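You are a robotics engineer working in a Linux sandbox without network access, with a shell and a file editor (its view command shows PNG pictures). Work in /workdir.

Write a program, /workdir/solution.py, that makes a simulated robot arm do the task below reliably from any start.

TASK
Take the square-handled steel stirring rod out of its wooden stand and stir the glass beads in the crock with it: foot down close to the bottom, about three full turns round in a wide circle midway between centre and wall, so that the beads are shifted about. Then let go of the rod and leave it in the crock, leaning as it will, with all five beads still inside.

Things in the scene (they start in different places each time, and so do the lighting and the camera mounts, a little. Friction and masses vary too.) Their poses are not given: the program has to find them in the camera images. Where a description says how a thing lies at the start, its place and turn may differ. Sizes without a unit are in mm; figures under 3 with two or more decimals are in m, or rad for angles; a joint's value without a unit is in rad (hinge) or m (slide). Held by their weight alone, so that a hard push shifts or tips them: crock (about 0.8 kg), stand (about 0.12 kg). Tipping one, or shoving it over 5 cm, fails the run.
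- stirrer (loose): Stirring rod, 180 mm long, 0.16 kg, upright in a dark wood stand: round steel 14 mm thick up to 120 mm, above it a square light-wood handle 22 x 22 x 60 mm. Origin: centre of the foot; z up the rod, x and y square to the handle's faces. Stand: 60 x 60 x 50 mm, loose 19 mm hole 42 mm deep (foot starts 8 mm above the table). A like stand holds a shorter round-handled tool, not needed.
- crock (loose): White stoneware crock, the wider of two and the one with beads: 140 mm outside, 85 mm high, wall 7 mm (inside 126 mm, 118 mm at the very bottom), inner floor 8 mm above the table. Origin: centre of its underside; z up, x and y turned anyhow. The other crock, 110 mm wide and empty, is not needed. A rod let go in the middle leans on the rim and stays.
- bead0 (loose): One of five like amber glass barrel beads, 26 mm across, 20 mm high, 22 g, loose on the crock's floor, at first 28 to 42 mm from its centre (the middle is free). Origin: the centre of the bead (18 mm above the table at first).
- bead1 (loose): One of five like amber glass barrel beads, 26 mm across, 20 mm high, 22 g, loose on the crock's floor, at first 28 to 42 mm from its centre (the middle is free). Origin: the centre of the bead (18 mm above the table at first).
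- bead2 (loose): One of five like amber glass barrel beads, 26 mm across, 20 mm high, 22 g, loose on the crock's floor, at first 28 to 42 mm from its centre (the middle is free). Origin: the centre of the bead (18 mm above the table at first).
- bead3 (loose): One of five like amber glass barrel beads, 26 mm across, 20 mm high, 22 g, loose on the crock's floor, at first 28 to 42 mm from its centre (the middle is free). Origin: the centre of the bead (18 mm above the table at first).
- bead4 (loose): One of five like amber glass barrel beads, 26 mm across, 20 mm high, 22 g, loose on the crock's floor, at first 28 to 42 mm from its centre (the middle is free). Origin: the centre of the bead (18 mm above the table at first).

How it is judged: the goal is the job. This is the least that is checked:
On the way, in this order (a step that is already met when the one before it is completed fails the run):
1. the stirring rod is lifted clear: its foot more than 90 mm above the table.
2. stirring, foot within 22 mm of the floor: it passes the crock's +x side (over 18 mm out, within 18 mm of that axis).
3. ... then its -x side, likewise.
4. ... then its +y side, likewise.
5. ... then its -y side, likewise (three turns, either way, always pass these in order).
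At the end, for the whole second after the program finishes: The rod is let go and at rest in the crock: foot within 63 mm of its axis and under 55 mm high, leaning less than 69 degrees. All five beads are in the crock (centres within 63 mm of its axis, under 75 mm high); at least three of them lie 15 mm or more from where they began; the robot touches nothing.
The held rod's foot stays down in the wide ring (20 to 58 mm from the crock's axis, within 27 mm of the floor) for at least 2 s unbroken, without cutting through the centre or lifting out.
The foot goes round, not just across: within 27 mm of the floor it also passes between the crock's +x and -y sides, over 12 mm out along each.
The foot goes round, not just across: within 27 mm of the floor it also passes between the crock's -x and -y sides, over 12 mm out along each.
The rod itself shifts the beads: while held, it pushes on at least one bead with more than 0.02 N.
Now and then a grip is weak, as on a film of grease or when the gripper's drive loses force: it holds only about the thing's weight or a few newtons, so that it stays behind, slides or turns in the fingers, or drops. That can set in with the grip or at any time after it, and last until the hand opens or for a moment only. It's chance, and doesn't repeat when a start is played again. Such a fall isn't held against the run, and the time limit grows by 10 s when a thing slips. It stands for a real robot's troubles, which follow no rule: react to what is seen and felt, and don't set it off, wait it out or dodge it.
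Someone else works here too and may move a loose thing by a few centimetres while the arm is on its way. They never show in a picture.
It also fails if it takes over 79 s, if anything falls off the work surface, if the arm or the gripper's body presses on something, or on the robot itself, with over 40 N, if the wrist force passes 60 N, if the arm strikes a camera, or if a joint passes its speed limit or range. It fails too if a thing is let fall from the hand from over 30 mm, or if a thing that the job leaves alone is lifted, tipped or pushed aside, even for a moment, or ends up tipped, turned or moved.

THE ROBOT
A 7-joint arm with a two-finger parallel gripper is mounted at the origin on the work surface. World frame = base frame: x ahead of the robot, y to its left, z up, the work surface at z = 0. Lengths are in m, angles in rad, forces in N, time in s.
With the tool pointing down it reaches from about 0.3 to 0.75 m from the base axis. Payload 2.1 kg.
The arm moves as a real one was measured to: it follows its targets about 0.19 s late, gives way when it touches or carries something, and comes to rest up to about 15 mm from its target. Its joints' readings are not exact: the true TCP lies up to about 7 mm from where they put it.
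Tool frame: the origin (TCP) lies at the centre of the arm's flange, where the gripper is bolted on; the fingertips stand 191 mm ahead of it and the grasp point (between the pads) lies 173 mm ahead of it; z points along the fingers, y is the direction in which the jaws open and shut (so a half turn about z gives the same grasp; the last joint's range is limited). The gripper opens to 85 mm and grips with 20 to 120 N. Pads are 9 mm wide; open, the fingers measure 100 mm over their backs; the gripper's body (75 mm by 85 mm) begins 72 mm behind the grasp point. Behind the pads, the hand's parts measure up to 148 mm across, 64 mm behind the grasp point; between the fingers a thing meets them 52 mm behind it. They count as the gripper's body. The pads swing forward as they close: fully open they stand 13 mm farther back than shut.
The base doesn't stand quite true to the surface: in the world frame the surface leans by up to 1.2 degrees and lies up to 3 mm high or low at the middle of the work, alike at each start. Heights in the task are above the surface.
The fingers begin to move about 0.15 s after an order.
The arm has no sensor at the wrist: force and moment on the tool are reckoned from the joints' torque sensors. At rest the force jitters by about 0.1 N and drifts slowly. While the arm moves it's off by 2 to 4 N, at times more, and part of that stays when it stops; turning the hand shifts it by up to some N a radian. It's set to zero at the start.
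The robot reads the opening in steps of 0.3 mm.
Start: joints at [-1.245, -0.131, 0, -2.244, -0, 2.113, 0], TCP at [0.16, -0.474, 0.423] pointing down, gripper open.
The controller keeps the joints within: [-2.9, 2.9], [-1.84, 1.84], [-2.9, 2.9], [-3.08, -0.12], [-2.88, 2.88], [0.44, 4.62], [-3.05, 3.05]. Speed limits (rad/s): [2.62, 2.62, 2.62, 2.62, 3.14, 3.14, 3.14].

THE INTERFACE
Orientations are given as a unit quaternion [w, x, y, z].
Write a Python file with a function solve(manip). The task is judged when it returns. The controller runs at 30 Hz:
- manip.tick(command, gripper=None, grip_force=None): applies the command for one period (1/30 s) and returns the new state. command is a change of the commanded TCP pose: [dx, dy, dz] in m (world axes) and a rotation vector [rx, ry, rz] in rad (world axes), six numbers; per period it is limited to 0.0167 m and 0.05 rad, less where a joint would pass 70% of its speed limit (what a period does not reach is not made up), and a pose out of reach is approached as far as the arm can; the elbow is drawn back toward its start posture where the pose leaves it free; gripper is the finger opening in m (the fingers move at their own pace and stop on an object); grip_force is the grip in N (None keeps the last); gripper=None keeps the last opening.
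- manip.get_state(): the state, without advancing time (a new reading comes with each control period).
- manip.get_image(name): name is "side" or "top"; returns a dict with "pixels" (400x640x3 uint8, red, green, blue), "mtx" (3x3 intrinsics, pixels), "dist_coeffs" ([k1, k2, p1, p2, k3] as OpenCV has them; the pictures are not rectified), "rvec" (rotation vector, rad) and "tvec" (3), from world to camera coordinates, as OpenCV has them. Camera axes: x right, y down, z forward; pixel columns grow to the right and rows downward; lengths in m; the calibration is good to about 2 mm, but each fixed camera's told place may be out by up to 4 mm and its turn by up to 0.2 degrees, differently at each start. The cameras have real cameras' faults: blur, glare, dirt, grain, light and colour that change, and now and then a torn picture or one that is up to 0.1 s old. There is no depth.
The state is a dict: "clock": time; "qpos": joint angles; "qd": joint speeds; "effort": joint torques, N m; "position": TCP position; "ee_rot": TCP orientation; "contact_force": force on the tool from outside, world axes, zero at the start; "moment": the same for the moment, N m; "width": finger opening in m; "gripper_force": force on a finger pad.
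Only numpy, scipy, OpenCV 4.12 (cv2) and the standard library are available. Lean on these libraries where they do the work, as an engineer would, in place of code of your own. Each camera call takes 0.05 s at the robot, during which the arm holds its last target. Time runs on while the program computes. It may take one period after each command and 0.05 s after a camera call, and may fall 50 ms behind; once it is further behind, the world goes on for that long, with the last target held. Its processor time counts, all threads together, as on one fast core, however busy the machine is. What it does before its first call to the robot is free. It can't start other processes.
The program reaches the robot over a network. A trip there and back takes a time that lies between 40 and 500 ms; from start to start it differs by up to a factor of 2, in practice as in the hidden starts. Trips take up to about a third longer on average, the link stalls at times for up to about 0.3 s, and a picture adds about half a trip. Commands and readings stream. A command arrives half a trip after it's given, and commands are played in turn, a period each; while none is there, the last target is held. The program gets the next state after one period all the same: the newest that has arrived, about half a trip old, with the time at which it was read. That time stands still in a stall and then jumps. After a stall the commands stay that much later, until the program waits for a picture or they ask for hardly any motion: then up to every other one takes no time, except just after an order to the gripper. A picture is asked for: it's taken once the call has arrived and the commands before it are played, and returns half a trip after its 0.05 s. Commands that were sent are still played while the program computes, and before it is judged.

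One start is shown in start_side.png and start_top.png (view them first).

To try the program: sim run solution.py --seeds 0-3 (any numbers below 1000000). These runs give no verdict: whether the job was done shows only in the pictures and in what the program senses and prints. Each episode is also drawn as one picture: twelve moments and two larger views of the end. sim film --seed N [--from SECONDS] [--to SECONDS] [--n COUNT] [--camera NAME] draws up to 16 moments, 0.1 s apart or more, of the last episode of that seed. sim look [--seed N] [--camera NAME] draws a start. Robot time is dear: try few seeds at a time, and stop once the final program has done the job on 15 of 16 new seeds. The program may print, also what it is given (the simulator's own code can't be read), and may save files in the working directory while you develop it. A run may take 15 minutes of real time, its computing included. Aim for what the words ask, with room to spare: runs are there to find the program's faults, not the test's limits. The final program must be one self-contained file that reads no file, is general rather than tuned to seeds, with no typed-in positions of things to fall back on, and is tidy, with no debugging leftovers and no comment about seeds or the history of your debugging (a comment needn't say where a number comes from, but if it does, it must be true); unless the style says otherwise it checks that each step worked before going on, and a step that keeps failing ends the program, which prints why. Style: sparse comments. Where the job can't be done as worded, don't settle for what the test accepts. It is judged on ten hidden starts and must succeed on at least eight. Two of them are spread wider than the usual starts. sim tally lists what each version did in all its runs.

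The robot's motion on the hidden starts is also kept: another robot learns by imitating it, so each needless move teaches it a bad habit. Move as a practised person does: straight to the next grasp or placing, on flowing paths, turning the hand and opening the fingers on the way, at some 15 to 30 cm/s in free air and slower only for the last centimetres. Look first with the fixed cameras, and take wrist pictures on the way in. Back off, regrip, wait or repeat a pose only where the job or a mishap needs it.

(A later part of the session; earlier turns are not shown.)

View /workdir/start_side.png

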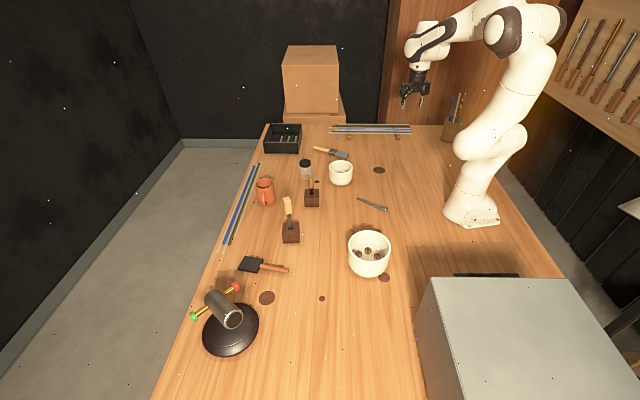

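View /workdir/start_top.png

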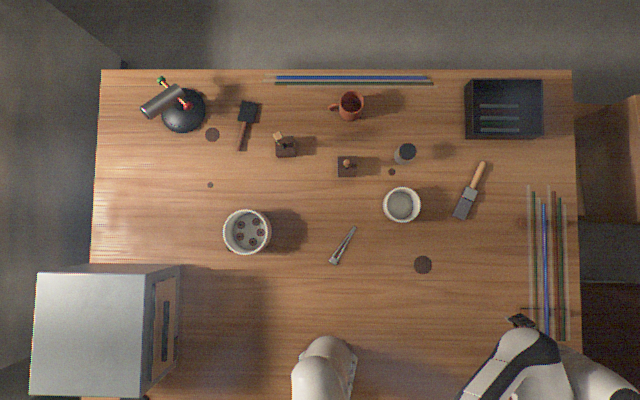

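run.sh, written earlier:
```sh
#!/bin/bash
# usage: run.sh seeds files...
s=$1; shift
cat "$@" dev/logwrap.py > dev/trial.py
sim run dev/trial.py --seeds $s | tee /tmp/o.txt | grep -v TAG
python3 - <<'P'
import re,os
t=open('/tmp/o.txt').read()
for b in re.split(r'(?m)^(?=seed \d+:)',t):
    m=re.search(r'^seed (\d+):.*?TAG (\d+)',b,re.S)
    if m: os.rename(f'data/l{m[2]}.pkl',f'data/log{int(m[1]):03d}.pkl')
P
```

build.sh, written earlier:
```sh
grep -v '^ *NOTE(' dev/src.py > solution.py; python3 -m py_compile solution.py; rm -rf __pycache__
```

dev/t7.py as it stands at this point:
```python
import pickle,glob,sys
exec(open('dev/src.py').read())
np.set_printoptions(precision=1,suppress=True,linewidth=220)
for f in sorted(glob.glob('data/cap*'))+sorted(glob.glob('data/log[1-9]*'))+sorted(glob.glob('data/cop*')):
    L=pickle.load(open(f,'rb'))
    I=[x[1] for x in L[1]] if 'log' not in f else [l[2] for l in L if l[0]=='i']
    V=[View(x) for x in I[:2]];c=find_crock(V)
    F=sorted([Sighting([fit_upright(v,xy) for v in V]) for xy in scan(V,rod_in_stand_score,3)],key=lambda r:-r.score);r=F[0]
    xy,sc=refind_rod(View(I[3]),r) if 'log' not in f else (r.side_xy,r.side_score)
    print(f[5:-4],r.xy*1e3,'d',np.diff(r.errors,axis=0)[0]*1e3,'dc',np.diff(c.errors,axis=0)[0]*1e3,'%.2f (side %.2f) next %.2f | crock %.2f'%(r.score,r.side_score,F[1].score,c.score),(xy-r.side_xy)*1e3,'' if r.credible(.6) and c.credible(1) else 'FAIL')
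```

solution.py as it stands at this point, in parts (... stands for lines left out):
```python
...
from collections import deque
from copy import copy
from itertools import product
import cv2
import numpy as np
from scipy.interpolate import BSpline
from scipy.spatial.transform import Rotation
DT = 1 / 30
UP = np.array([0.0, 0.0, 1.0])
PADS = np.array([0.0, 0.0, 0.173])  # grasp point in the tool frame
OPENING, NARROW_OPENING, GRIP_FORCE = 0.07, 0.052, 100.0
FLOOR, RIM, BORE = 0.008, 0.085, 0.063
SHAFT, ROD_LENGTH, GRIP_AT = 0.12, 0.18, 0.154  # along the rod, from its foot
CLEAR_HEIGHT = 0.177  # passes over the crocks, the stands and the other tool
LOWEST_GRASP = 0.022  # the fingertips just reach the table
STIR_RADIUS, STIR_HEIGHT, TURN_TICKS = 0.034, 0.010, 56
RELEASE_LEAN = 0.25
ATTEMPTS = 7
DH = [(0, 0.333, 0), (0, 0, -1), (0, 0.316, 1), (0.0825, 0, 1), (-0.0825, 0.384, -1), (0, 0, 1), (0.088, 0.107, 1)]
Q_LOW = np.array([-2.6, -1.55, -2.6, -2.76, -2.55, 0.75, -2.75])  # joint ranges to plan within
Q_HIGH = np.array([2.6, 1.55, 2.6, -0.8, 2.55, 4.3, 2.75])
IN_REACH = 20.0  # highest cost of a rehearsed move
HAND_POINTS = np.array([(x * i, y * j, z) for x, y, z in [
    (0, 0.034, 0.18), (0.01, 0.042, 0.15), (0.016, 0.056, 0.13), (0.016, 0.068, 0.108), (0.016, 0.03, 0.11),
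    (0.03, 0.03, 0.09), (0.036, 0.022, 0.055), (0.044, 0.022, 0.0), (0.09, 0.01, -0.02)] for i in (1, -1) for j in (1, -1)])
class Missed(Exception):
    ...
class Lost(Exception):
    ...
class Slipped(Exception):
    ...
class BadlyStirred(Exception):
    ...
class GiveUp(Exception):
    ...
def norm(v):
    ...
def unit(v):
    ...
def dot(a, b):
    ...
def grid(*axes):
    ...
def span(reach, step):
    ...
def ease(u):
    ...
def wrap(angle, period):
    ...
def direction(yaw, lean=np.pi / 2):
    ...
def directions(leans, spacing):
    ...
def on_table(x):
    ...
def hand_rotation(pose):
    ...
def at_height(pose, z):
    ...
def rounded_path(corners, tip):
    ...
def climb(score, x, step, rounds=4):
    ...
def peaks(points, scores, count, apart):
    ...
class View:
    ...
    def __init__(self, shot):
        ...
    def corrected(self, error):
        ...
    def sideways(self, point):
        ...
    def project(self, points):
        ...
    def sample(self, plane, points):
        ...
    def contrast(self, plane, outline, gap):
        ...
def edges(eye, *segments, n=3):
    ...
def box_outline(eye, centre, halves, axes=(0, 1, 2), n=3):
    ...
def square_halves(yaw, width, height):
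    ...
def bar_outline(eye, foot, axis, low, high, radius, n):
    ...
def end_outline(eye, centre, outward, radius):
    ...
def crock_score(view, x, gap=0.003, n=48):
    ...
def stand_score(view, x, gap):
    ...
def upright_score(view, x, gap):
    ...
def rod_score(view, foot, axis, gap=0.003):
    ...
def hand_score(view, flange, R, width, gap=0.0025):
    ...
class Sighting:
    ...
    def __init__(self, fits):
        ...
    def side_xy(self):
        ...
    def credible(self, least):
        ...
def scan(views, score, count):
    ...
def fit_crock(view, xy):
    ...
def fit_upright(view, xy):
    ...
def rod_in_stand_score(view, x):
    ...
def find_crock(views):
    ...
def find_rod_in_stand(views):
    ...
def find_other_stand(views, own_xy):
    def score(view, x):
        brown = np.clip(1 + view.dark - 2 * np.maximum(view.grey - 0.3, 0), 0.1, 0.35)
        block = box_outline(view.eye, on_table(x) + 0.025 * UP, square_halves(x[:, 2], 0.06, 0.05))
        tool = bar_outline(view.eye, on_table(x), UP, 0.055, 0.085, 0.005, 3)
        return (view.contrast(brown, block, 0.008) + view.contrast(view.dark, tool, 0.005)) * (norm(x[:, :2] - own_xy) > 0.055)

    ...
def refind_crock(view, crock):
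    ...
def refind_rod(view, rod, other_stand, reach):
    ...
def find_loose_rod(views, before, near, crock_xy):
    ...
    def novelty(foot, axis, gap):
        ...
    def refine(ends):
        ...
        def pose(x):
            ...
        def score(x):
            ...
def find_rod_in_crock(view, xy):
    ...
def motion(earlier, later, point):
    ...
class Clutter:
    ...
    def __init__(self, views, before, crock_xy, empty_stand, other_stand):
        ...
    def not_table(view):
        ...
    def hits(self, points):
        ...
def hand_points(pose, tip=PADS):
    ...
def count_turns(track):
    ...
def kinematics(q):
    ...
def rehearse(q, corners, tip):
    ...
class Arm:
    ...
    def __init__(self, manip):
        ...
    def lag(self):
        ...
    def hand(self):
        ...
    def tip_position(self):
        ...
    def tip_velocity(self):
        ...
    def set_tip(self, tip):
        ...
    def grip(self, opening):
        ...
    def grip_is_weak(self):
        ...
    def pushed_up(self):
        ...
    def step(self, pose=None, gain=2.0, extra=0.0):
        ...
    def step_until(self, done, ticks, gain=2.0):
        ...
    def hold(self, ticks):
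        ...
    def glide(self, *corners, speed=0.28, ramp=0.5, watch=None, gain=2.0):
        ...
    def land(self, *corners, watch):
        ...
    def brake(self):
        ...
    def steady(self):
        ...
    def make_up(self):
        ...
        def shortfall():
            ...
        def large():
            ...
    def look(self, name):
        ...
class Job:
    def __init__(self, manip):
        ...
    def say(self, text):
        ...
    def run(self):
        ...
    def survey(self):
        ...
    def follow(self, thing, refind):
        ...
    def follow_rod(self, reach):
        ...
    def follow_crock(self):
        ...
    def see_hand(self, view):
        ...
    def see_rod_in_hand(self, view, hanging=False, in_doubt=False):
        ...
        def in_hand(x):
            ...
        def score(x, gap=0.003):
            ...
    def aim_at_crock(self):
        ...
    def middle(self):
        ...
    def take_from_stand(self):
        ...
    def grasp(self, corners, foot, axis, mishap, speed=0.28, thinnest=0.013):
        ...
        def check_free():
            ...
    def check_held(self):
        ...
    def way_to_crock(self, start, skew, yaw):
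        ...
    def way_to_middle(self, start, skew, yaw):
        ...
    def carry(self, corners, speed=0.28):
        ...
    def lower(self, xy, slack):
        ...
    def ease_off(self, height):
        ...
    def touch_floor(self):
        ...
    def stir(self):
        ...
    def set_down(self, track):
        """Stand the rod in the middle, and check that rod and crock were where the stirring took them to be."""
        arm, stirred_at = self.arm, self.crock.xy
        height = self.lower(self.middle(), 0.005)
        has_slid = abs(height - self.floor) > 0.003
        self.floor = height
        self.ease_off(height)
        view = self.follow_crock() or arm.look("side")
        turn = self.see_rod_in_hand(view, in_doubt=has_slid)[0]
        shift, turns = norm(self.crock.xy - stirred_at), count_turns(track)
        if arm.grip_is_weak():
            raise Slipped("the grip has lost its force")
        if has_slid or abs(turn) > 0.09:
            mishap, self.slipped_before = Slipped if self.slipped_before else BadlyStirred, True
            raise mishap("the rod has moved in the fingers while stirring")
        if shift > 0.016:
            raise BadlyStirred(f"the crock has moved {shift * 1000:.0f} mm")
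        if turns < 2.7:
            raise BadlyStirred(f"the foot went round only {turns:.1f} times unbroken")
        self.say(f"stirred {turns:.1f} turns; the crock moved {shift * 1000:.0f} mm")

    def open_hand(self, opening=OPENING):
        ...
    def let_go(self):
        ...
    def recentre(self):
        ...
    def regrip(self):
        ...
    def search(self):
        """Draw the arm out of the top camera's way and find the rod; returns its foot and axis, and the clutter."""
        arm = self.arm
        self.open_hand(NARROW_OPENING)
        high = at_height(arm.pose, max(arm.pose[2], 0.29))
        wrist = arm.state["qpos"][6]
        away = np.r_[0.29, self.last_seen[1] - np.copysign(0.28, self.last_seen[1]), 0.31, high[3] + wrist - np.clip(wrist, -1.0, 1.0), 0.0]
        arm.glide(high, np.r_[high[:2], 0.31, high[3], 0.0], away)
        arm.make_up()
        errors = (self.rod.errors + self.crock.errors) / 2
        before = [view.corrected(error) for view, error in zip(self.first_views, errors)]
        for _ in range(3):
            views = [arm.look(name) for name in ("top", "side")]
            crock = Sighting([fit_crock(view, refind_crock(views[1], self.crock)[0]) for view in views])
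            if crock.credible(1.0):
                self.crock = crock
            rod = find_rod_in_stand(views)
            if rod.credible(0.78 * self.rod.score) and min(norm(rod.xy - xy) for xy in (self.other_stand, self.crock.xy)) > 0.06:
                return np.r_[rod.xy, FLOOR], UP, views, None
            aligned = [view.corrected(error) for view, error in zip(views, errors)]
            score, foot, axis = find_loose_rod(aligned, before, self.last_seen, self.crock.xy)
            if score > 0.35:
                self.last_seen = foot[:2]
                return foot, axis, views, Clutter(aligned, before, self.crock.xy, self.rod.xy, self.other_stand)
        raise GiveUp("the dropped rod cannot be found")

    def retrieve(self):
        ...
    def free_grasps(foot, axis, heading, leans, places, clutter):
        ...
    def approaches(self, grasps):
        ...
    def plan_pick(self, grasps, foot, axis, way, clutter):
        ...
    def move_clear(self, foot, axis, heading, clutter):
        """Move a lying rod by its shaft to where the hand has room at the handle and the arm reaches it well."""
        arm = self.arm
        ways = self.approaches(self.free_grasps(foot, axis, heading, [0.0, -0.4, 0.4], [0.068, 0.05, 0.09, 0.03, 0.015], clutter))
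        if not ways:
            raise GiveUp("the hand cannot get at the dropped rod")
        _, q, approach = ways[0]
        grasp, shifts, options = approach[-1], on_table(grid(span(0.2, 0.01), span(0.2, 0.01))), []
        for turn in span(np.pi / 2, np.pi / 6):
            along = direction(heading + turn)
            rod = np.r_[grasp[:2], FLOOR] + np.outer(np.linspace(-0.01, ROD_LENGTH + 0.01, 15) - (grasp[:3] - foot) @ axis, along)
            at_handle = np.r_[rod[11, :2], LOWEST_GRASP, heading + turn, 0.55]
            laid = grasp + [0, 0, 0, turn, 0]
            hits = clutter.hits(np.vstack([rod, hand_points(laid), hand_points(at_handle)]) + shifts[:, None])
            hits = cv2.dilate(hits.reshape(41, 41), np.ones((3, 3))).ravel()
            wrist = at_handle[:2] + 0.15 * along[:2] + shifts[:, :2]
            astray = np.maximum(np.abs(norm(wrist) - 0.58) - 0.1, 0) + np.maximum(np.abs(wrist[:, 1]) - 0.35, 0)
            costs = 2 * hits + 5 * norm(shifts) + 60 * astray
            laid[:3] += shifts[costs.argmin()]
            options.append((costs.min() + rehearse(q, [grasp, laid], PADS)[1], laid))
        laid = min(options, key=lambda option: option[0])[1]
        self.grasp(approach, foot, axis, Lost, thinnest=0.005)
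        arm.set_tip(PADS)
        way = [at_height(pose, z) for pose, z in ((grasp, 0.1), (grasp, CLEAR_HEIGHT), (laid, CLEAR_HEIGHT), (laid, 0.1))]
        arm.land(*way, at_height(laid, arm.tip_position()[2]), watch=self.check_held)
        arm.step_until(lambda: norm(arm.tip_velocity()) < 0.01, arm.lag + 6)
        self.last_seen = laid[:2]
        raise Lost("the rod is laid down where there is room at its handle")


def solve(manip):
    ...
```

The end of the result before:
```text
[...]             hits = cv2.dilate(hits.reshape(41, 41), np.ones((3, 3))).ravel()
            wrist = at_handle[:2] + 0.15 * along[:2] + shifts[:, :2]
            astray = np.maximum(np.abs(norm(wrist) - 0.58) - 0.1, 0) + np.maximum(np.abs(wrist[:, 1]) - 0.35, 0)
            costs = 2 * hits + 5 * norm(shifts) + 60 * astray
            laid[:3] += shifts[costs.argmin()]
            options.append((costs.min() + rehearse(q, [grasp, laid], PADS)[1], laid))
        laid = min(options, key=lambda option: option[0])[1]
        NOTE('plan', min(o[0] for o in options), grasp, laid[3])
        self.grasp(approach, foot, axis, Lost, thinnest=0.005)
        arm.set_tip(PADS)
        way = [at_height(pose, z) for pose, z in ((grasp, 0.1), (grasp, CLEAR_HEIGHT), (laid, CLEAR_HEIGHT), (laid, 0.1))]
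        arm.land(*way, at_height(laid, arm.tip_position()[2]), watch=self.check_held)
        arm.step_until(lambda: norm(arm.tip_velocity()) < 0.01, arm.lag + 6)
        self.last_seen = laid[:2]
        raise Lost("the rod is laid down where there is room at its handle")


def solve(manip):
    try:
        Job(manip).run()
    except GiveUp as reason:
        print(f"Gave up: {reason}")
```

```bash
cd /workdir && python3 - <<'E'
s=open('dev/src.py').read()
def r(a,b):
    global s
    assert s.count(a)==1,a
    s=s.replace(a,b)
r("""        return (view.contrast(brown, block, 0.008) + view.contrast(view.dark, tool, 0.005)) * (norm(x[:, :2] - own_xy) > 0.055)
""","""        apart = norm(x[:, :2] - own_xy) > 0.055
        return (view.contrast(brown, block, 0.008) + view.contrast(view.dark, tool, 0.005)) * apart
""")
r("""        away = np.r_[0.29, self.last_seen[1] - np.copysign(0.28, self.last_seen[1]), 0.31, high[3] + wrist - np.clip(wrist, -1.0, 1.0), 0.0]
""","""        aside = self.last_seen[1] - np.copysign(0.28, self.last_seen[1])
        away = np.r_[0.29, aside, 0.31, high[3] + wrist - np.clip(wrist, -1.0, 1.0), 0.0]
""")
r("""            if rod.credible(0.78 * self.rod.score) and min(norm(rod.xy - xy) for xy in (self.other_stand, self.crock.xy)) > 0.06:
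""","""            apart = min(norm(rod.xy - xy) for xy in (self.other_stand, self.crock.xy)) > 0.06
            if apart and rod.credible(0.78 * self.rod.score):
""")
r("""        ways = self.approaches(self.free_grasps(foot, axis, heading, [0.0, -0.4, 0.4], [0.068, 0.05, 0.09, 0.03, 0.015], clutter))
""","""        leans, places = [0.0, -0.4, 0.4], [0.068, 0.05, 0.09, 0.03, 0.015]
        ways = self.approaches(self.free_grasps(foot, axis, heading, leans, places, clutter))
""")
r("""            rod = np.r_[grasp[:2], FLOOR] + np.outer(np.linspace(-0.01, ROD_LENGTH + 0.01, 15) - (grasp[:3] - foot) @ axis, along)
""","""            from_grasp = np.linspace(-0.01, ROD_LENGTH + 0.01, 15) - (grasp[:3] - foot) @ axis
            rod = np.r_[grasp[:2], FLOOR] + np.outer(from_grasp, along)
""")
open('dev/src.py','w').write(s)
E
bash dev/build.sh; grep -c NOTE solution.py; awk 'length>125' solution.py; python3 -m pyflakes solution.py 2>&1 | head; python3 - <<'E'
import re,ast
s=open('/workdir/solution.py').read()
t=ast.parse(s)
names=set()
for n in ast.walk(t):
    if isinstance(n,(ast.FunctionDef,ast.ClassDef)): names.add(n.name)
    if isinstance(n,ast.Name) and isinstance(n.ctx,ast.Store): names.add(n.id)
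    if isinstance(n,ast.Attribute) and isinstance(n.ctx,ast.Store): names.add(n.attr)
    if isinstance(n,ast.alias): names.add(n.asname or n.name)
print([n for n in names if len(re.findall(r'\b'+n+r'\b',s))<2])
E
sim run solution.py --seeds 300-303
```

```text
0
['solve']
seed 300: ran (20.97 s, 0.24 s of it while the program computed)
  peaks (forces smoothed over 0.04 s; joint_speed as a share of its limit): {'wrist_N': 6.94, 'joint_speed': 0.29}
  printed:
      0.2 s  rod at [0.605 0.005], crock at [ 0.519 -0.261]
     17.5 s  stirred 3.1 turns; the crock moved 3 mm
     19.6 s  the rod is at rest in the crock
seed 301: ran (20.78 s, 0.15 s of it while the program computed)
  peaks (forces smoothed over 0.04 s; joint_speed as a share of its limit): {'wrist_N': 6.39, 'joint_speed': 0.29}
  printed:
      0.2 s  rod at [0.547 0.045], crock at [ 0.415 -0.336]
     17.4 s  stirred 3.1 turns; the crock moved 3 mm
     19.5 s  the rod is at rest in the crock
seed 302: ran (22.0 s, 0.3 s of it while the program computed)
  peaks (forces smoothed over 0.04 s; joint_speed as a share of its limit): {'wrist_N': 11.72, 'joint_speed': 0.29}
  printed:
      0.3 s  rod at [0.628 0.004], crock at [ 0.518 -0.138]
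     18.5 s  stirred 3.1 turns; the crock moved 1 mm
     20.7 s  the rod is at rest in the crock
seed 303: ran (29.84 s, 0.21 s of it while the program computed)
  peaks (forces smoothed over 0.04 s; joint_speed as a share of its limit): {'wrist_N': 6.41, 'joint_speed': 0.31}
  printed:
      0.2 s  rod at [0.563 0.044], crock at [ 0.417 -0.325]
     17.4 s  the rod has moved in the fingers while stirring
     26.4 s  stirred 3.1 turns; the crock moved 9 mm
     28.5 s  the rod is at rest in the crock
seed 300 drawn, picture: /workdir/pics/film_153_300.png
seed 301 drawn, picture: /workdir/pics/film_153_301.png
seed 302 drawn, picture: /workdir/pics/film_153_302.png
seed 303 drawn, picture: /workdir/pics/film_153_303.png
4 run
```

View /workdir/pics/film_153_303.png

```bash
cd /workdir; sim tally | tail -15; python3 -c "
import cv2;print(cv2.imread('pics/film_153_303.png').shape)"
```

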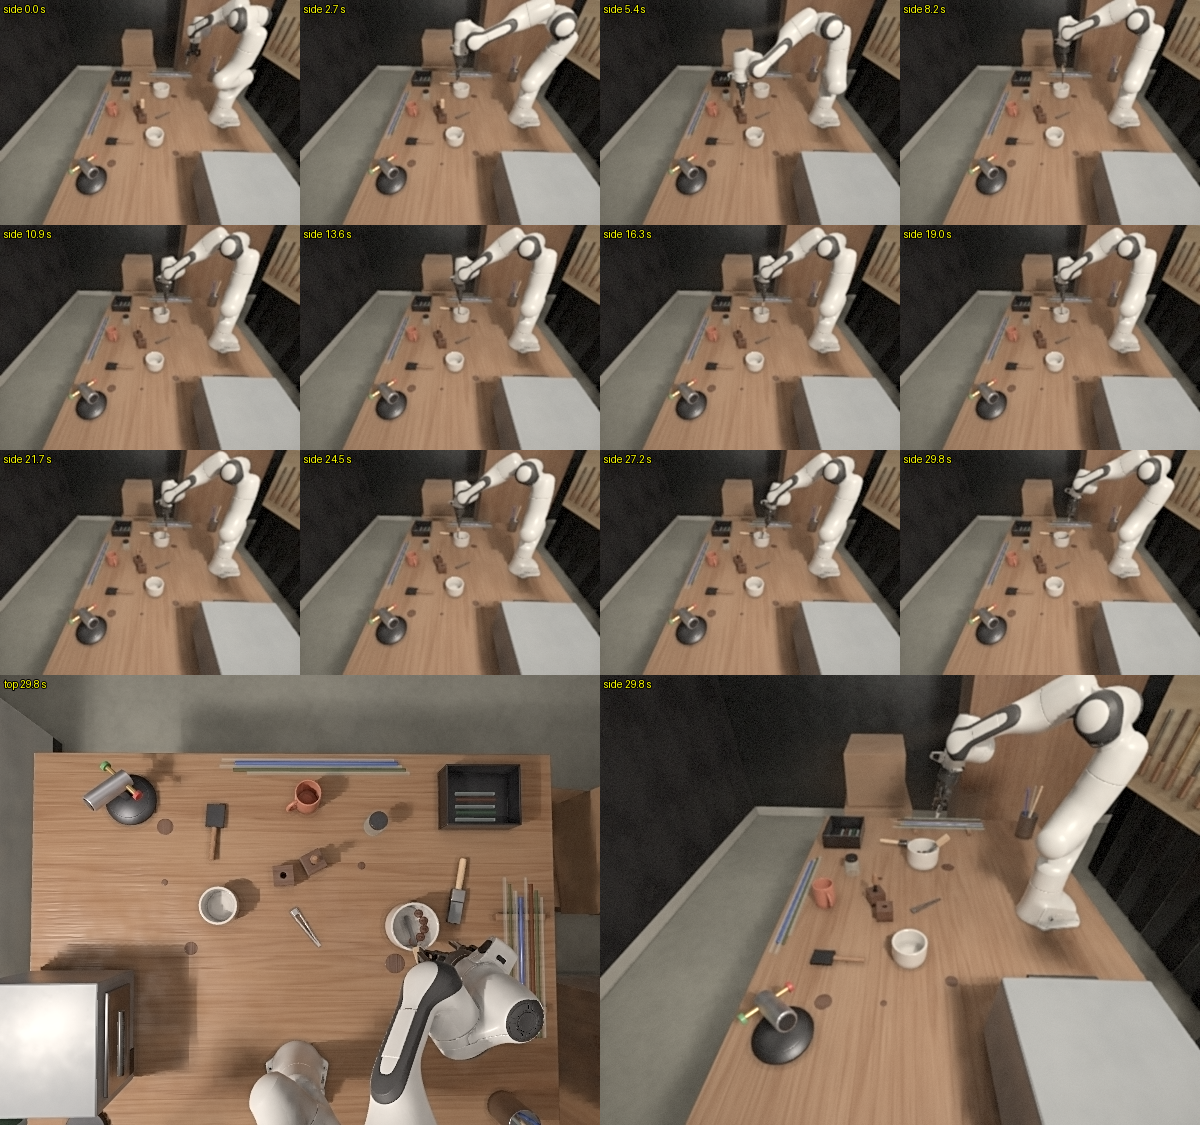

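```text
versions 1-13: 62 runs
version 14, dev/trial.py: 6 runs, on seeds 100-105; peak wrist force 9 N, highest fall 1 mm, largest shift of a thing to be left alone 5 mm
version 15, dev/cap2.py: 70 runs, on seeds 200-269; peak wrist force 0 N, highest fall 0 mm, largest shift of a thing to be left alone 0 mm
version 16, dev/trial.py: 3 runs, on seeds 102-104; peak wrist force 7 N, highest fall 0 mm, largest shift of a thing to be left alone 5 mm
version 17, dev/trial.py: 1 runs, on seeds 106; peak wrist force 6 N, highest fall 0 mm, largest shift of a thing to be left alone 0 mm
version 18, dev/trial.py: 1 runs, on seeds 107; peak wrist force 24 N, highest fall 1 mm, largest shift of a thing to be left alone 7 mm
version 19, dev/trial.py: 1 runs, on seeds 108; peak wrist force 6 N, highest fall 0 mm, largest shift of a thing to be left alone 1 mm
version 20, dev/trial.py: 1 runs, on seeds 109; peak wrist force 3 N, highest fall 22 mm, largest shift of a thing to be left alone 5 mm
version 21, dev/trial.py: 1 runs, on seeds 107; peak wrist force 6 N, highest fall 0 mm, largest shift of a thing to be left alone 1 mm
version 22, dev/trial.py: 1 runs, on seeds 109; peak wrist force 5 N, highest fall 6 mm, largest shift of a thing to be left alone 6 mm
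version 23, dev/trial.py: 1 runs, on seeds 12; peak wrist force 8 N, highest fall 129 mm, largest shift of a thing to be left alone 6 mm
version 24, dev/trial.py: 1 runs, on seeds 18; peak wrist force 6 N, highest fall 2 mm, largest shift of a thing to be left alone 0 mm
version 25, solution.py as it stands: 4 runs, on seeds 300-303; peak wrist force 12 N, highest fall 1 mm, largest shift of a thing to be left alone 7 mm
(1125, 1200, 3)
```

```bash
cd /workdir; cat dev/run.sh; bash dev/run.sh 303 dev/src.py; python3 dev/notes.py 303 | cut -c1-200; ls data/log*.pkl | wc -l; cat dev/notes.py
```

```text
#!/bin/bash
# usage: run.sh seeds files...
s=$1; shift
cat "$@" dev/logwrap.py > dev/trial.py
sim run dev/trial.py --seeds $s | tee /tmp/o.txt | grep -v TAG
python3 - <<'P'
import re,os
t=open('/tmp/o.txt').read()
for b in re.split(r'(?m)^(?=seed \d+:)',t):
    m=re.search(r'^seed (\d+):.*?TAG (\d+)',b,re.S)
    if m: os.rename(f'data/l{m[2]}.pkl',f'data/log{int(m[1]):03d}.pkl')
P
seed 303: ran (20.97 s, 0.2 s of it while the program computed)
  peaks (forces smoothed over 0.04 s; joint_speed as a share of its limit): {'wrist_N': 6.83, 'joint_speed': 0.31}
  printed:
      0.2 s  rod at [0.563 0.044], crock at [ 0.417 -0.325]
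     17.6 s  stirred 3.1 turns; the crock moved 6 mm
     19.6 s  the rod is at rest in the crock
seed 303 drawn, picture: /workdir/pics/film_154_303.png
1 run
seed 303
  3.9 follow [0.  0.5] 0.54/0.55
  3.9 hand [5. 4.] 0.45 corr -3.4
  5.3 grasp [-2.6 -1.2 -0.6] w 20.0
  8.3 follow [-0.5  0. ] 0.76/0.83
  8.3 hand [4. 4.] 0.08 corr -2.5
  8.3 inhand [-0.7  3.   5. ] 0.50
       margin 0.02
  8.3 offset [ 1.3 -0.1]
  9.8 touch 11.0 exp 8.0
  16.5 track r 27-40 z 5-15 | r 31-39 z 8-12 | r 30-37 z 8-11 |
  17.2 touch 10.9 exp 11.0
  17.6 follow [1.  5.5] 0.73/0.83
  17.6 hand [5. 2.] 0.19 corr -3.5
  17.6 inhand [0.  0.  0.5] 0.35
       margin 0.00
  19.6 end 0.59 0.07
30
import sys,numpy as np
sys.path.insert(0,'dev')
from pl import *
np.set_printoptions(precision=1,suppress=True,linewidth=200)
for s in sys.argv[1:]:
    L,D=load(s);t=0;print('seed',s)
    for l in L:
        if l[0]!='n': t=l[3]['clock'];continue
        k=l[1]
        if k=='follow': print('  %.1f follow'%t,l[2]*1e3,'%.2f/%.2f'%l[3:5])
        elif k=='grasp': print('  %.1f grasp'%t,l[2]*1e3,'w %.1f'%(l[3]*1e3))
        elif k=='inhand': print('  %.1f inhand'%t,l[2]*[57.3,1e3,1e3],'%.2f'%l[3])
        elif k=='touch': print('  %.1f touch %.1f exp %.1f'%(t,l[2]*1e3,l[3]*1e3))
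        elif k=='offset': print('  %.1f offset'%t,l[2]*1e3)
        elif k=='loose': print('  %.1f loose %.2f'%(t,l[2]),l[3]*1e3,l[4]*100)
        elif k=='hand': print('  %.1f hand'%t,l[2]*1e3,'%.2f'%l[3],'corr %.1f'%((l[4]-l[2][0])*1e3))
        elif k=='end': print('  %.1f end %.2f %.2f'%(t,l[2],l[3]))
        elif k=='plan': print('  %.1f plan %.1f'%(t,l[2]),l[3]*[1e3,1e3,1e3,57.3,57.3],'%.0f'%(l[4]*57.3))
        elif k=='makeup': print('  %.1f makeup'%t,l[2]*1e3,l[3]*57.3)
        elif k=='margin': print('       margin %.2f'%l[2])
        elif k=='track':
            T=l[2]*1e3;r=np.hypot(*T[:,:2].T)
            print('  %.1f track'%t,*['r %.0f-%.0f z %.0f-%.0f |'%(r[a:a+54].min(),r[a:a+54].max(),T[a:a+54,2].min(),T[a:a+54,2].max()) for a in (29,83,137) if a<len(T)])
```

```bash
cd /workdir; for f in $(ls -t data/log*.pkl); do s=$(echo $f | tr -dc 0-9); echo -n "$s: "; python3 dev/notes.py $((10#$s)) 2>/dev/null | grep -A4 track | grep -E "touch|inhand" | tr '\n' ' '; echo; done; sim film --seed 303 --from 0 --to 1 --n 1 >/dev/null; ls pics | grep 303
```

```text
303:   17.2 touch 10.9 exp 11.0   17.6 inhand [0.  0.  0.5] 0.35 
018:   17.7 touch 18.9 exp 8.3   18.1 inhand [-3.6  4.  -3.5] 0.25 
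012:   26.9 touch 11.8 exp 11.8   27.3 inhand [ 0. -1.  1.] 0.29 
109:   29.7 touch 9.7 exp 9.5   30.1 inhand [ 1.8 -3.   0.5] 0.38 
107:   19.2 touch 5.9 exp 6.0   19.6 inhand [ 0.7  2.  -3.5] 0.27 
108:   22.4 touch 4.8 exp 4.7   22.7 inhand [0. 2. 1.] 0.41 
106:   18.7 touch 8.6 exp 8.6   19.1 inhand [2.9 0.  0.5] 0.36 
103:   17.0 touch 9.8 exp 9.9   17.3 inhand [-3.2  1.   3. ] 0.42 
102:   16.6 touch 5.2 exp 5.3   16.9 inhand [0. 0. 3.] 0.35 
104:   16.9 touch 6.1 exp 6.2   17.3 inhand [ 0.  -2.   3.5] 0.30 
105:   18.1 touch 3.3 exp 3.3   18.7 inhand [-1.4  0.   1. ] 0.30 
100:   17.4 touch 4.5 exp 4.5   17.7 inhand [-0.7  3.  -2.5] 0.32 
101:   16.6 touch 8.5 exp 8.5   16.9 inhand [-2.5  8.   7. ] 0.28 
017:   13.4 touch 14.6 exp 5.4   13.8 inhand [-3.9 -2.  -1. ] 0.34   25.5 touch 5.1 exp 5.2   25.9 inhand [ -0.7 -16.   10.5] 0.30 
016:   14.2 inhand [ -7.2 -16.    3.5] 0.28   26.0 touch 8.7 exp 8.7   26.4 inhand [ -1.1 -13.    6.5] 0.39 
014:   31.6 touch 10.8 exp 10.6   31.9 inhand [-0.4 -2.   3. ] 0.51 
015:   13.4 touch 16.5 exp 3.8   13.8 inhand [-2.5  6.   6.5] 0.24   14.0 inhand [-2.5  7.   6.5] 0.24   25.2 touch 3.6 exp 3.6   25.5 inhand [ 0. -3.  9.] 0.26 
013:   31.4 touch 13.5 exp 13.8   31.7 inhand [ 1.4 -1.   9. ] 0.37 
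010:   36.8 touch 10.1 exp 10.2   37.2 inhand [0. 1. 2.] 0.47 
011:   26.4 touch 2.3 exp 2.3   26.7 inhand [ -2.1 -10.   -5. ] 0.48 
007:   29.4 touch 17.1 exp 19.0   29.7 inhand [0.  1.  8.5] 0.47 
008:   26.1 touch 5.6 exp 5.4   26.4 inhand [ -0.4 -11.    4. ] 0.46 
006:   27.2 touch 0.4 exp 0.4   27.6 inhand [ -2.1 -10.   -3.5] 0.48 
009:   22.4 touch 11.8 exp 12.0   22.9 inhand [0. 1. 3.] 0.36 
005: 
003:   17.8 touch 11.1 exp 11.3   18.3 inhand [ 1.8 -4.  -0.5] 0.65 
004:   16.4 touch 4.6 exp 4.6   16.8 inhand [ 2.5 -2.  -5.5] 0.49 
002:   16.4 touch 4.2 exp 4.3   16.8 inhand [ 2.5  0.  -4.5] 0.66 
001: 
000: 
film_153_303.png
film_154_303.png
part_2_303.png
```

```bash
cd /workdir && python3 - <<'E'
s=open('dev/src.py').read()
def r(a,b):
    global s
    assert s.count(a)==1,a
    s=s.replace(a,b)
r("""        has_slid = abs(height - self.floor) > 0.003
        self.floor = height
""","""        slide, self.floor = height - self.floor, height
        has_slid = abs(slide) > 0.003
""")
r("""            raise mishap("the rod has moved in the fingers while stirring")
""","""            raise mishap(f"the rod has slid {slide * 1000:.0f} mm and turned {np.degrees(turn):.0f} degrees in the fingers")
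""")
open('dev/src.py','w').write(s)
E
bash dev/build.sh; sim run solution.py --seeds 304-309
```

```text
seed 304: ran (20.85 s, 0.19 s of it while the program computed)
  peaks (forces smoothed over 0.04 s; joint_speed as a share of its limit): {'wrist_N': 7.01, 'joint_speed': 0.37}
  printed:
      0.3 s  rod at [ 0.507 -0.049], crock at [0.398 0.285]
     17.3 s  stirred 3.2 turns; the crock moved 5 mm
     19.5 s  the rod is at rest in the crock
seed 305: ran (21.22 s, 0.2 s of it while the program computed)
  peaks (forces smoothed over 0.04 s; joint_speed as a share of its limit): {'wrist_N': 7.51, 'joint_speed': 0.36}
  printed:
      0.2 s  rod at [0.68  0.085], crock at [ 0.533 -0.105]
     17.7 s  stirred 3.1 turns; the crock moved 5 mm
     19.9 s  the rod is at rest in the crock
seed 306: ran (20.65 s, 0.29 s of it while the program computed)
  peaks (forces smoothed over 0.04 s; joint_speed as a share of its limit): {'wrist_N': 7.41, 'joint_speed': 0.32}
  printed:
      0.3 s  rod at [ 0.533 -0.012], crock at [ 0.405 -0.304]
     17.2 s  stirred 3.1 turns; the crock moved 9 mm
     19.3 s  the rod is at rest in the crock
seed 307: ran (21.68 s, 0.18 s of it while the program computed)
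  peaks (forces smoothed over 0.04 s; joint_speed as a share of its limit): {'wrist_N': 6.15, 'joint_speed': 0.36}
  printed:
      0.2 s  rod at [ 0.69  -0.092], crock at [0.539 0.271]
     18.2 s  stirred 3.2 turns; the crock moved 0 mm
     20.4 s  the rod is at rest in the crock
seed 308: ran (20.36 s, 0.28 s of it while the program computed)
  peaks (forces smoothed over 0.04 s; joint_speed as a share of its limit): {'wrist_N': 7.52, 'joint_speed': 0.31}
  printed:
      0.3 s  rod at [0.523 0.008], crock at [ 0.469 -0.154]
     16.8 s  stirred 3.1 turns; the crock moved 4 mm
     19.0 s  the rod is at rest in the crock
seed 309: ran (21.09 s, 0.36 s of it while the program computed)
  peaks (forces smoothed over 0.04 s; joint_speed as a share of its limit): {'wrist_N': 7.02, 'joint_speed': 0.31}
  printed:
      0.2 s  rod at [ 0.628 -0.085], crock at [0.532 0.244]
     17.6 s  stirred 3.2 turns; the crock moved 4 mm
     19.8 s  the rod is at rest in the crock
seed 304 drawn, picture: /workdir/pics/film_160_304.png
seed 305 drawn, picture: /workdir/pics/film_160_305.png
seed 306 drawn, picture: /workdir/pics/film_160_306.png
seed 307 drawn, picture: /workdir/pics/film_160_307.png
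seed 308 drawn, picture: /workdir/pics/film_160_308.png
seed 309 drawn, picture: /workdir/pics/film_160_309.png
6 run
```

```bash
cd /workdir; cat > dev/ends.py <<'E'
import sys,glob,cv2,numpy as np,os
rows=[]
for s in sys.argv[1:]:
    f=max(glob.glob(f'pics/film_*_{s}.png'),key=os.path.getmtime)
    im=cv2.imread(f)[675:]
    a=im[90:370,100:540];b=im[100:380,760:1080]
    r=np.hstack([a,b]);cv2.putText(r,s,(4,20),0,.7,(0,255,255),2);rows.append(r)
if len(rows)%2: rows.append(rows[0]*0)
cv2.imwrite('/tmp/e.png',np.vstack([np.hstack(rows[i:i+2]) for i in range(0,len(rows),2)]))
E
python3 dev/ends.py 300 301 302 304 305 306 307 308 309; sim tally | tail -3
```

View /tmp/e.png

```text
version 25, solution.py: 4 runs, on seeds 300-303; peak wrist force 12 N, highest fall 1 mm, largest shift of a thing to be left alone 7 mm
version 26, dev/trial.py: 1 runs, on seeds 303; peak wrist force 7 N, highest fall 0 mm, largest shift of a thing to be left alone 4 mm
version 27, solution.py as it stands: 6 runs, on seeds 304-309; peak wrist force 8 N, highest fall 0 mm, largest shift of a thing to be left alone 4 mm
```

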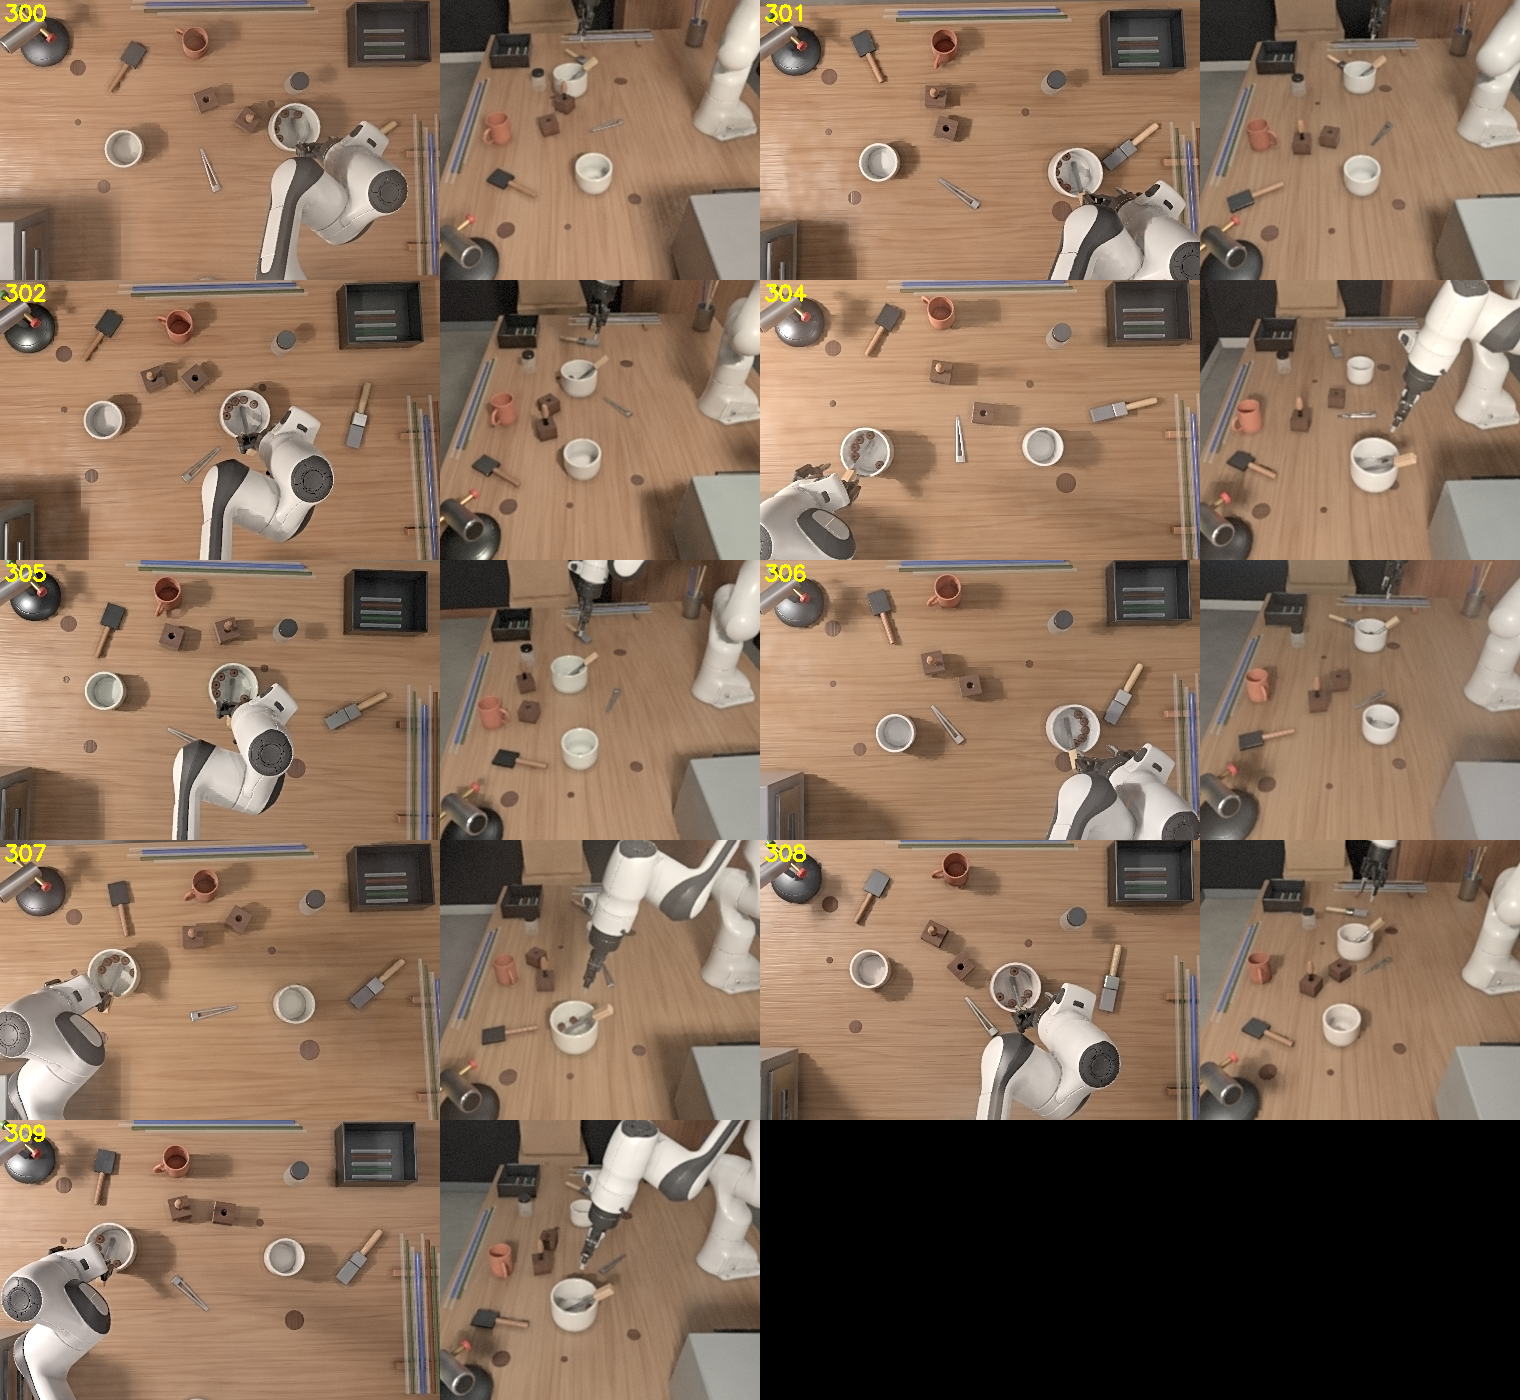

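```bash
cd /workdir; sim run solution.py --seeds 310-314 | grep -v drawn
```

```text
seed 310: ran (21.52 s, 0.23 s of it while the program computed)
  peaks (forces smoothed over 0.04 s; joint_speed as a share of its limit): {'wrist_N': 6.9, 'joint_speed': 0.31}
  printed:
      0.3 s  rod at [0.639 0.085], crock at [0.482 0.282]
     17.9 s  stirred 3.2 turns; the crock moved 8 mm
     20.2 s  the rod is at rest in the crock
seed 311: ran (21.62 s, 0.27 s of it while the program computed)
  peaks (forces smoothed over 0.04 s; joint_speed as a share of its limit): {'wrist_N': 6.97, 'joint_speed': 0.3}
  printed:
      0.3 s  rod at [ 0.623 -0.118], crock at [0.344 0.337]
     18.2 s  stirred 3.2 turns; the crock moved 6 mm
     20.3 s  the rod is at rest in the crock
seed 312: ran (21.49 s, 0.27 s of it while the program computed)
  peaks (forces smoothed over 0.04 s; joint_speed as a share of its limit): {'wrist_N': 7.17, 'joint_speed': 0.37}
  printed:
      0.2 s  rod at [ 0.689 -0.108], crock at [0.379 0.306]
     18.1 s  stirred 3.2 turns; the crock moved 3 mm
     20.2 s  the rod is at rest in the crock
seed 313: ran (21.86 s, 0.25 s of it while the program computed)
  peaks (forces smoothed over 0.04 s; joint_speed as a share of its limit): {'wrist_N': 7.77, 'joint_speed': 0.28}
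  printed:
      0.2 s  rod at [ 0.623 -0.132], crock at [0.499 0.321]
     18.4 s  stirred 3.2 turns; the crock moved 7 mm
     20.5 s  the rod is at rest in the crock
seed 314: ran (20.83 s, 0.2 s of it while the program computed)
  peaks (forces smoothed over 0.04 s; joint_speed as a share of its limit): {'wrist_N': 7.2, 'joint_speed': 0.31}
  printed:
      0.2 s  rod at [0.606 0.015], crock at [ 0.412 -0.212]
     17.4 s  stirred 3.1 turns; the crock moved 2 mm
     19.5 s  the rod is at rest in the crock
5 run
```

```bash
cd /workdir; sim run solution.py --seeds 315-319 | grep -v drawn; python3 dev/ends.py 310 311 312 313 314 315 316 317 318 319; sim tally | tail -2
```

View /tmp/e.png

```text
seed 315: ran (22.27 s, 0.27 s of it while the program computed)
  peaks (forces smoothed over 0.04 s; joint_speed as a share of its limit): {'wrist_N': 6.2, 'joint_speed': 0.34}
  printed:
      0.3 s  rod at [ 0.666 -0.168], crock at [0.551 0.325]
     18.6 s  stirred 3.2 turns; the crock moved 2 mm
     20.9 s  the rod is at rest in the crock
seed 316: ran (20.16 s, 0.22 s of it while the program computed)
  peaks (forces smoothed over 0.04 s; joint_speed as a share of its limit): {'wrist_N': 7.23, 'joint_speed': 0.29}
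  printed:
      0.2 s  rod at [ 0.562 -0.012], crock at [0.517 0.192]
     16.8 s  stirred 3.2 turns; the crock moved 5 mm
     18.8 s  the rod is at rest in the crock
seed 317: ran (25.79 s, 0.18 s of it while the program computed)
  peaks (forces smoothed over 0.04 s; joint_speed as a share of its limit): {'wrist_N': 6.8, 'joint_speed': 0.35}
  printed:
      0.2 s  rod at [0.679 0.05 ], crock at [ 0.439 -0.268]
     11.3 s  the rod gives way in the fingers
     22.3 s  stirred 3.1 turns; the crock moved 3 mm
     24.5 s  the rod is at rest in the crock
seed 318: ran (21.22 s, 0.17 s of it while the program computed)
  peaks (forces smoothed over 0.04 s; joint_speed as a share of its limit): {'wrist_N': 7.34, 'joint_speed': 0.35}
  printed:
      0.3 s  rod at [0.61  0.021], crock at [0.413 0.247]
     17.7 s  stirred 3.2 turns; the crock moved 6 mm
     19.9 s  the rod is at rest in the crock
seed 319: ran (21.42 s, 0.21 s of it while the program computed)
  peaks (forces smoothed over 0.04 s; joint_speed as a share of its limit): {'wrist_N': 7.34, 'joint_speed': 0.32}
  printed:
      0.2 s  rod at [0.6   0.028], crock at [ 0.47  -0.335]
     17.9 s  stirred 3.1 turns; the crock moved 9 mm
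     20.1 s  the rod is at rest in the crock
5 run
version 26, dev/trial.py: 1 runs, on seeds 303; peak wrist force 7 N, highest fall 0 mm, largest shift of a thing to be left alone 4 mm
version 27, solution.py as it stands: 16 runs, on seeds 304-319; peak wrist force 8 N, highest fall 8 mm, largest shift of a thing to be left alone 6 mm
```

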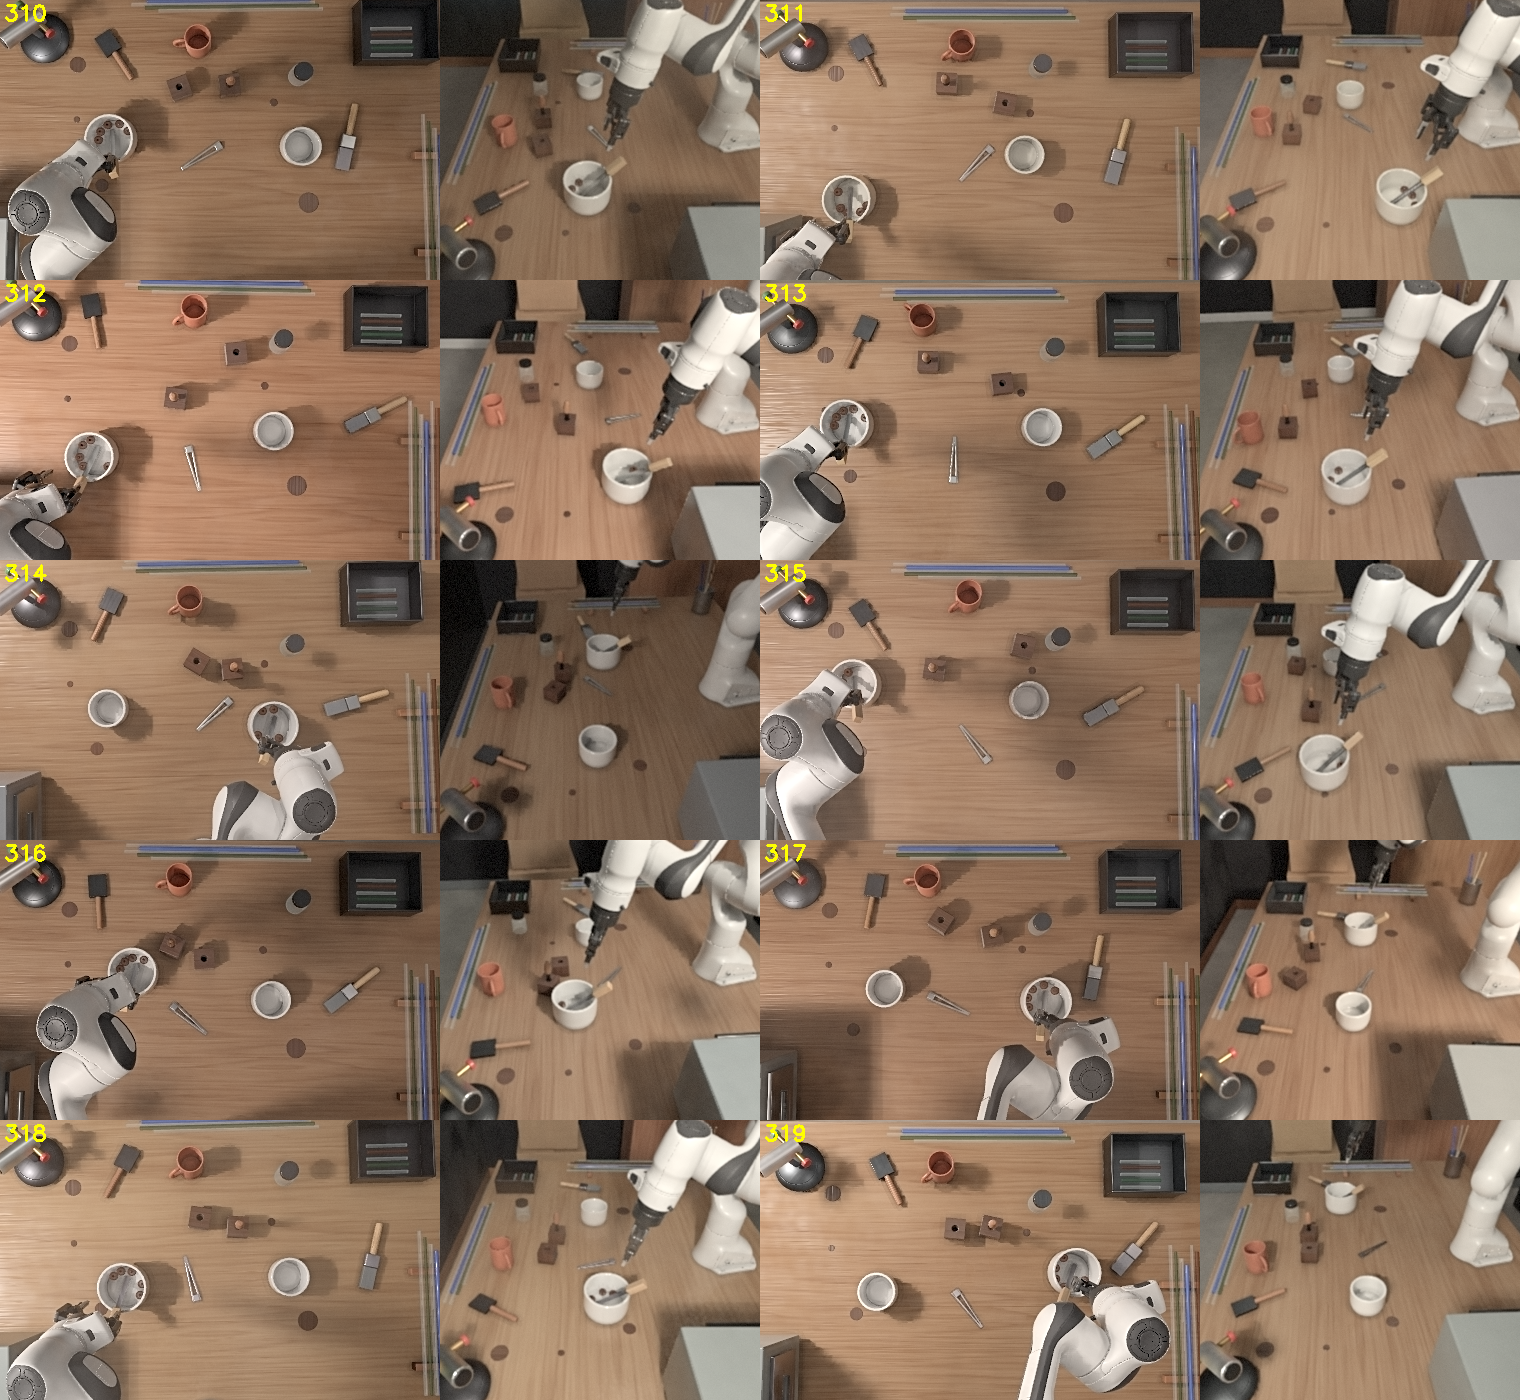

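```bash
cd /workdir; sim film --seed 317 --from 9 --to 16 --n 8 --camera side; grep -nE "NOTE|seed|open\(|pickle" solution.py; grep -E "^(import|from)" solution.py; wc solution.py
```

```text
picture: /workdir/pics/part_3_317.png
from collections import deque
from copy import copy
from itertools import product
import cv2
import numpy as np
from scipy.interpolate import BSpline
from scipy.spatial.transform import Rotation
 1088  6155 51095 solution.py
```

View /workdir/pics/part_3_317.png

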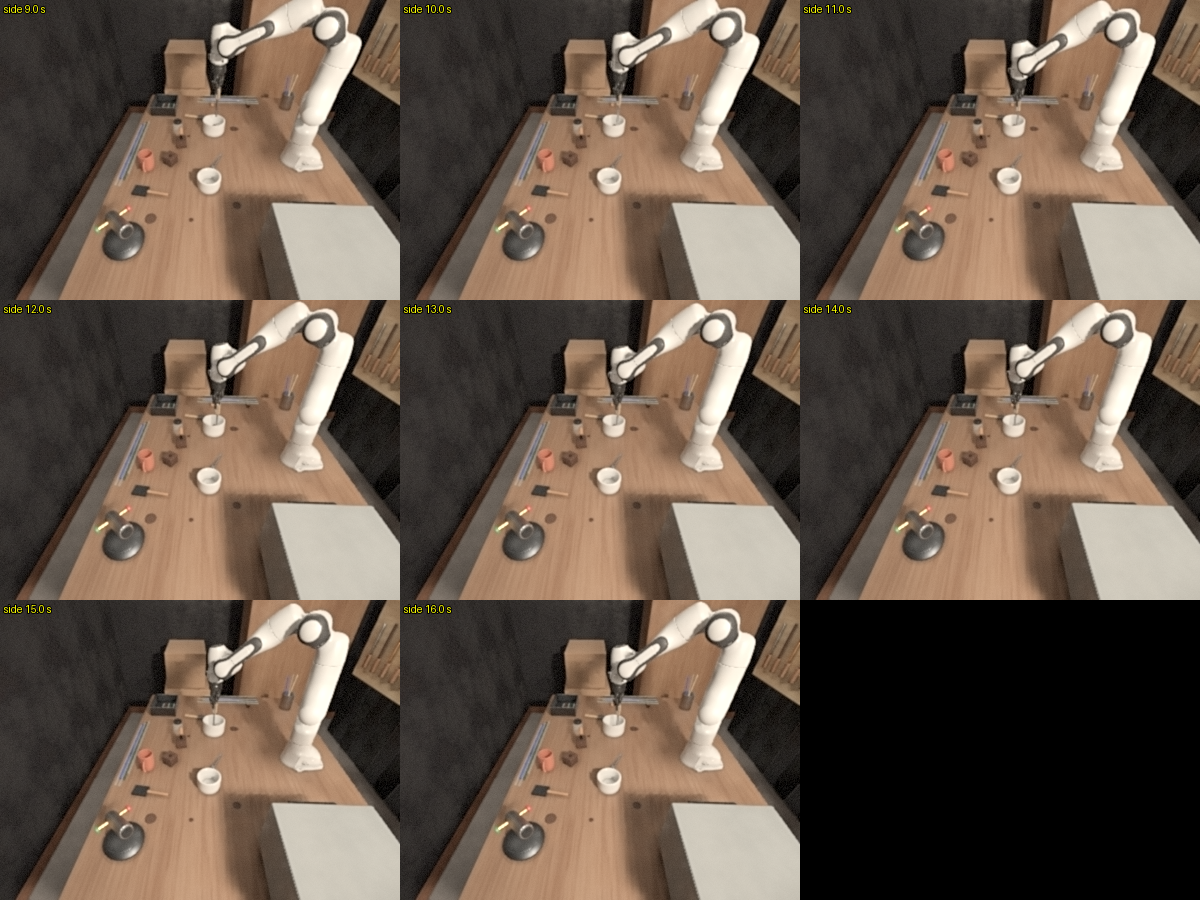

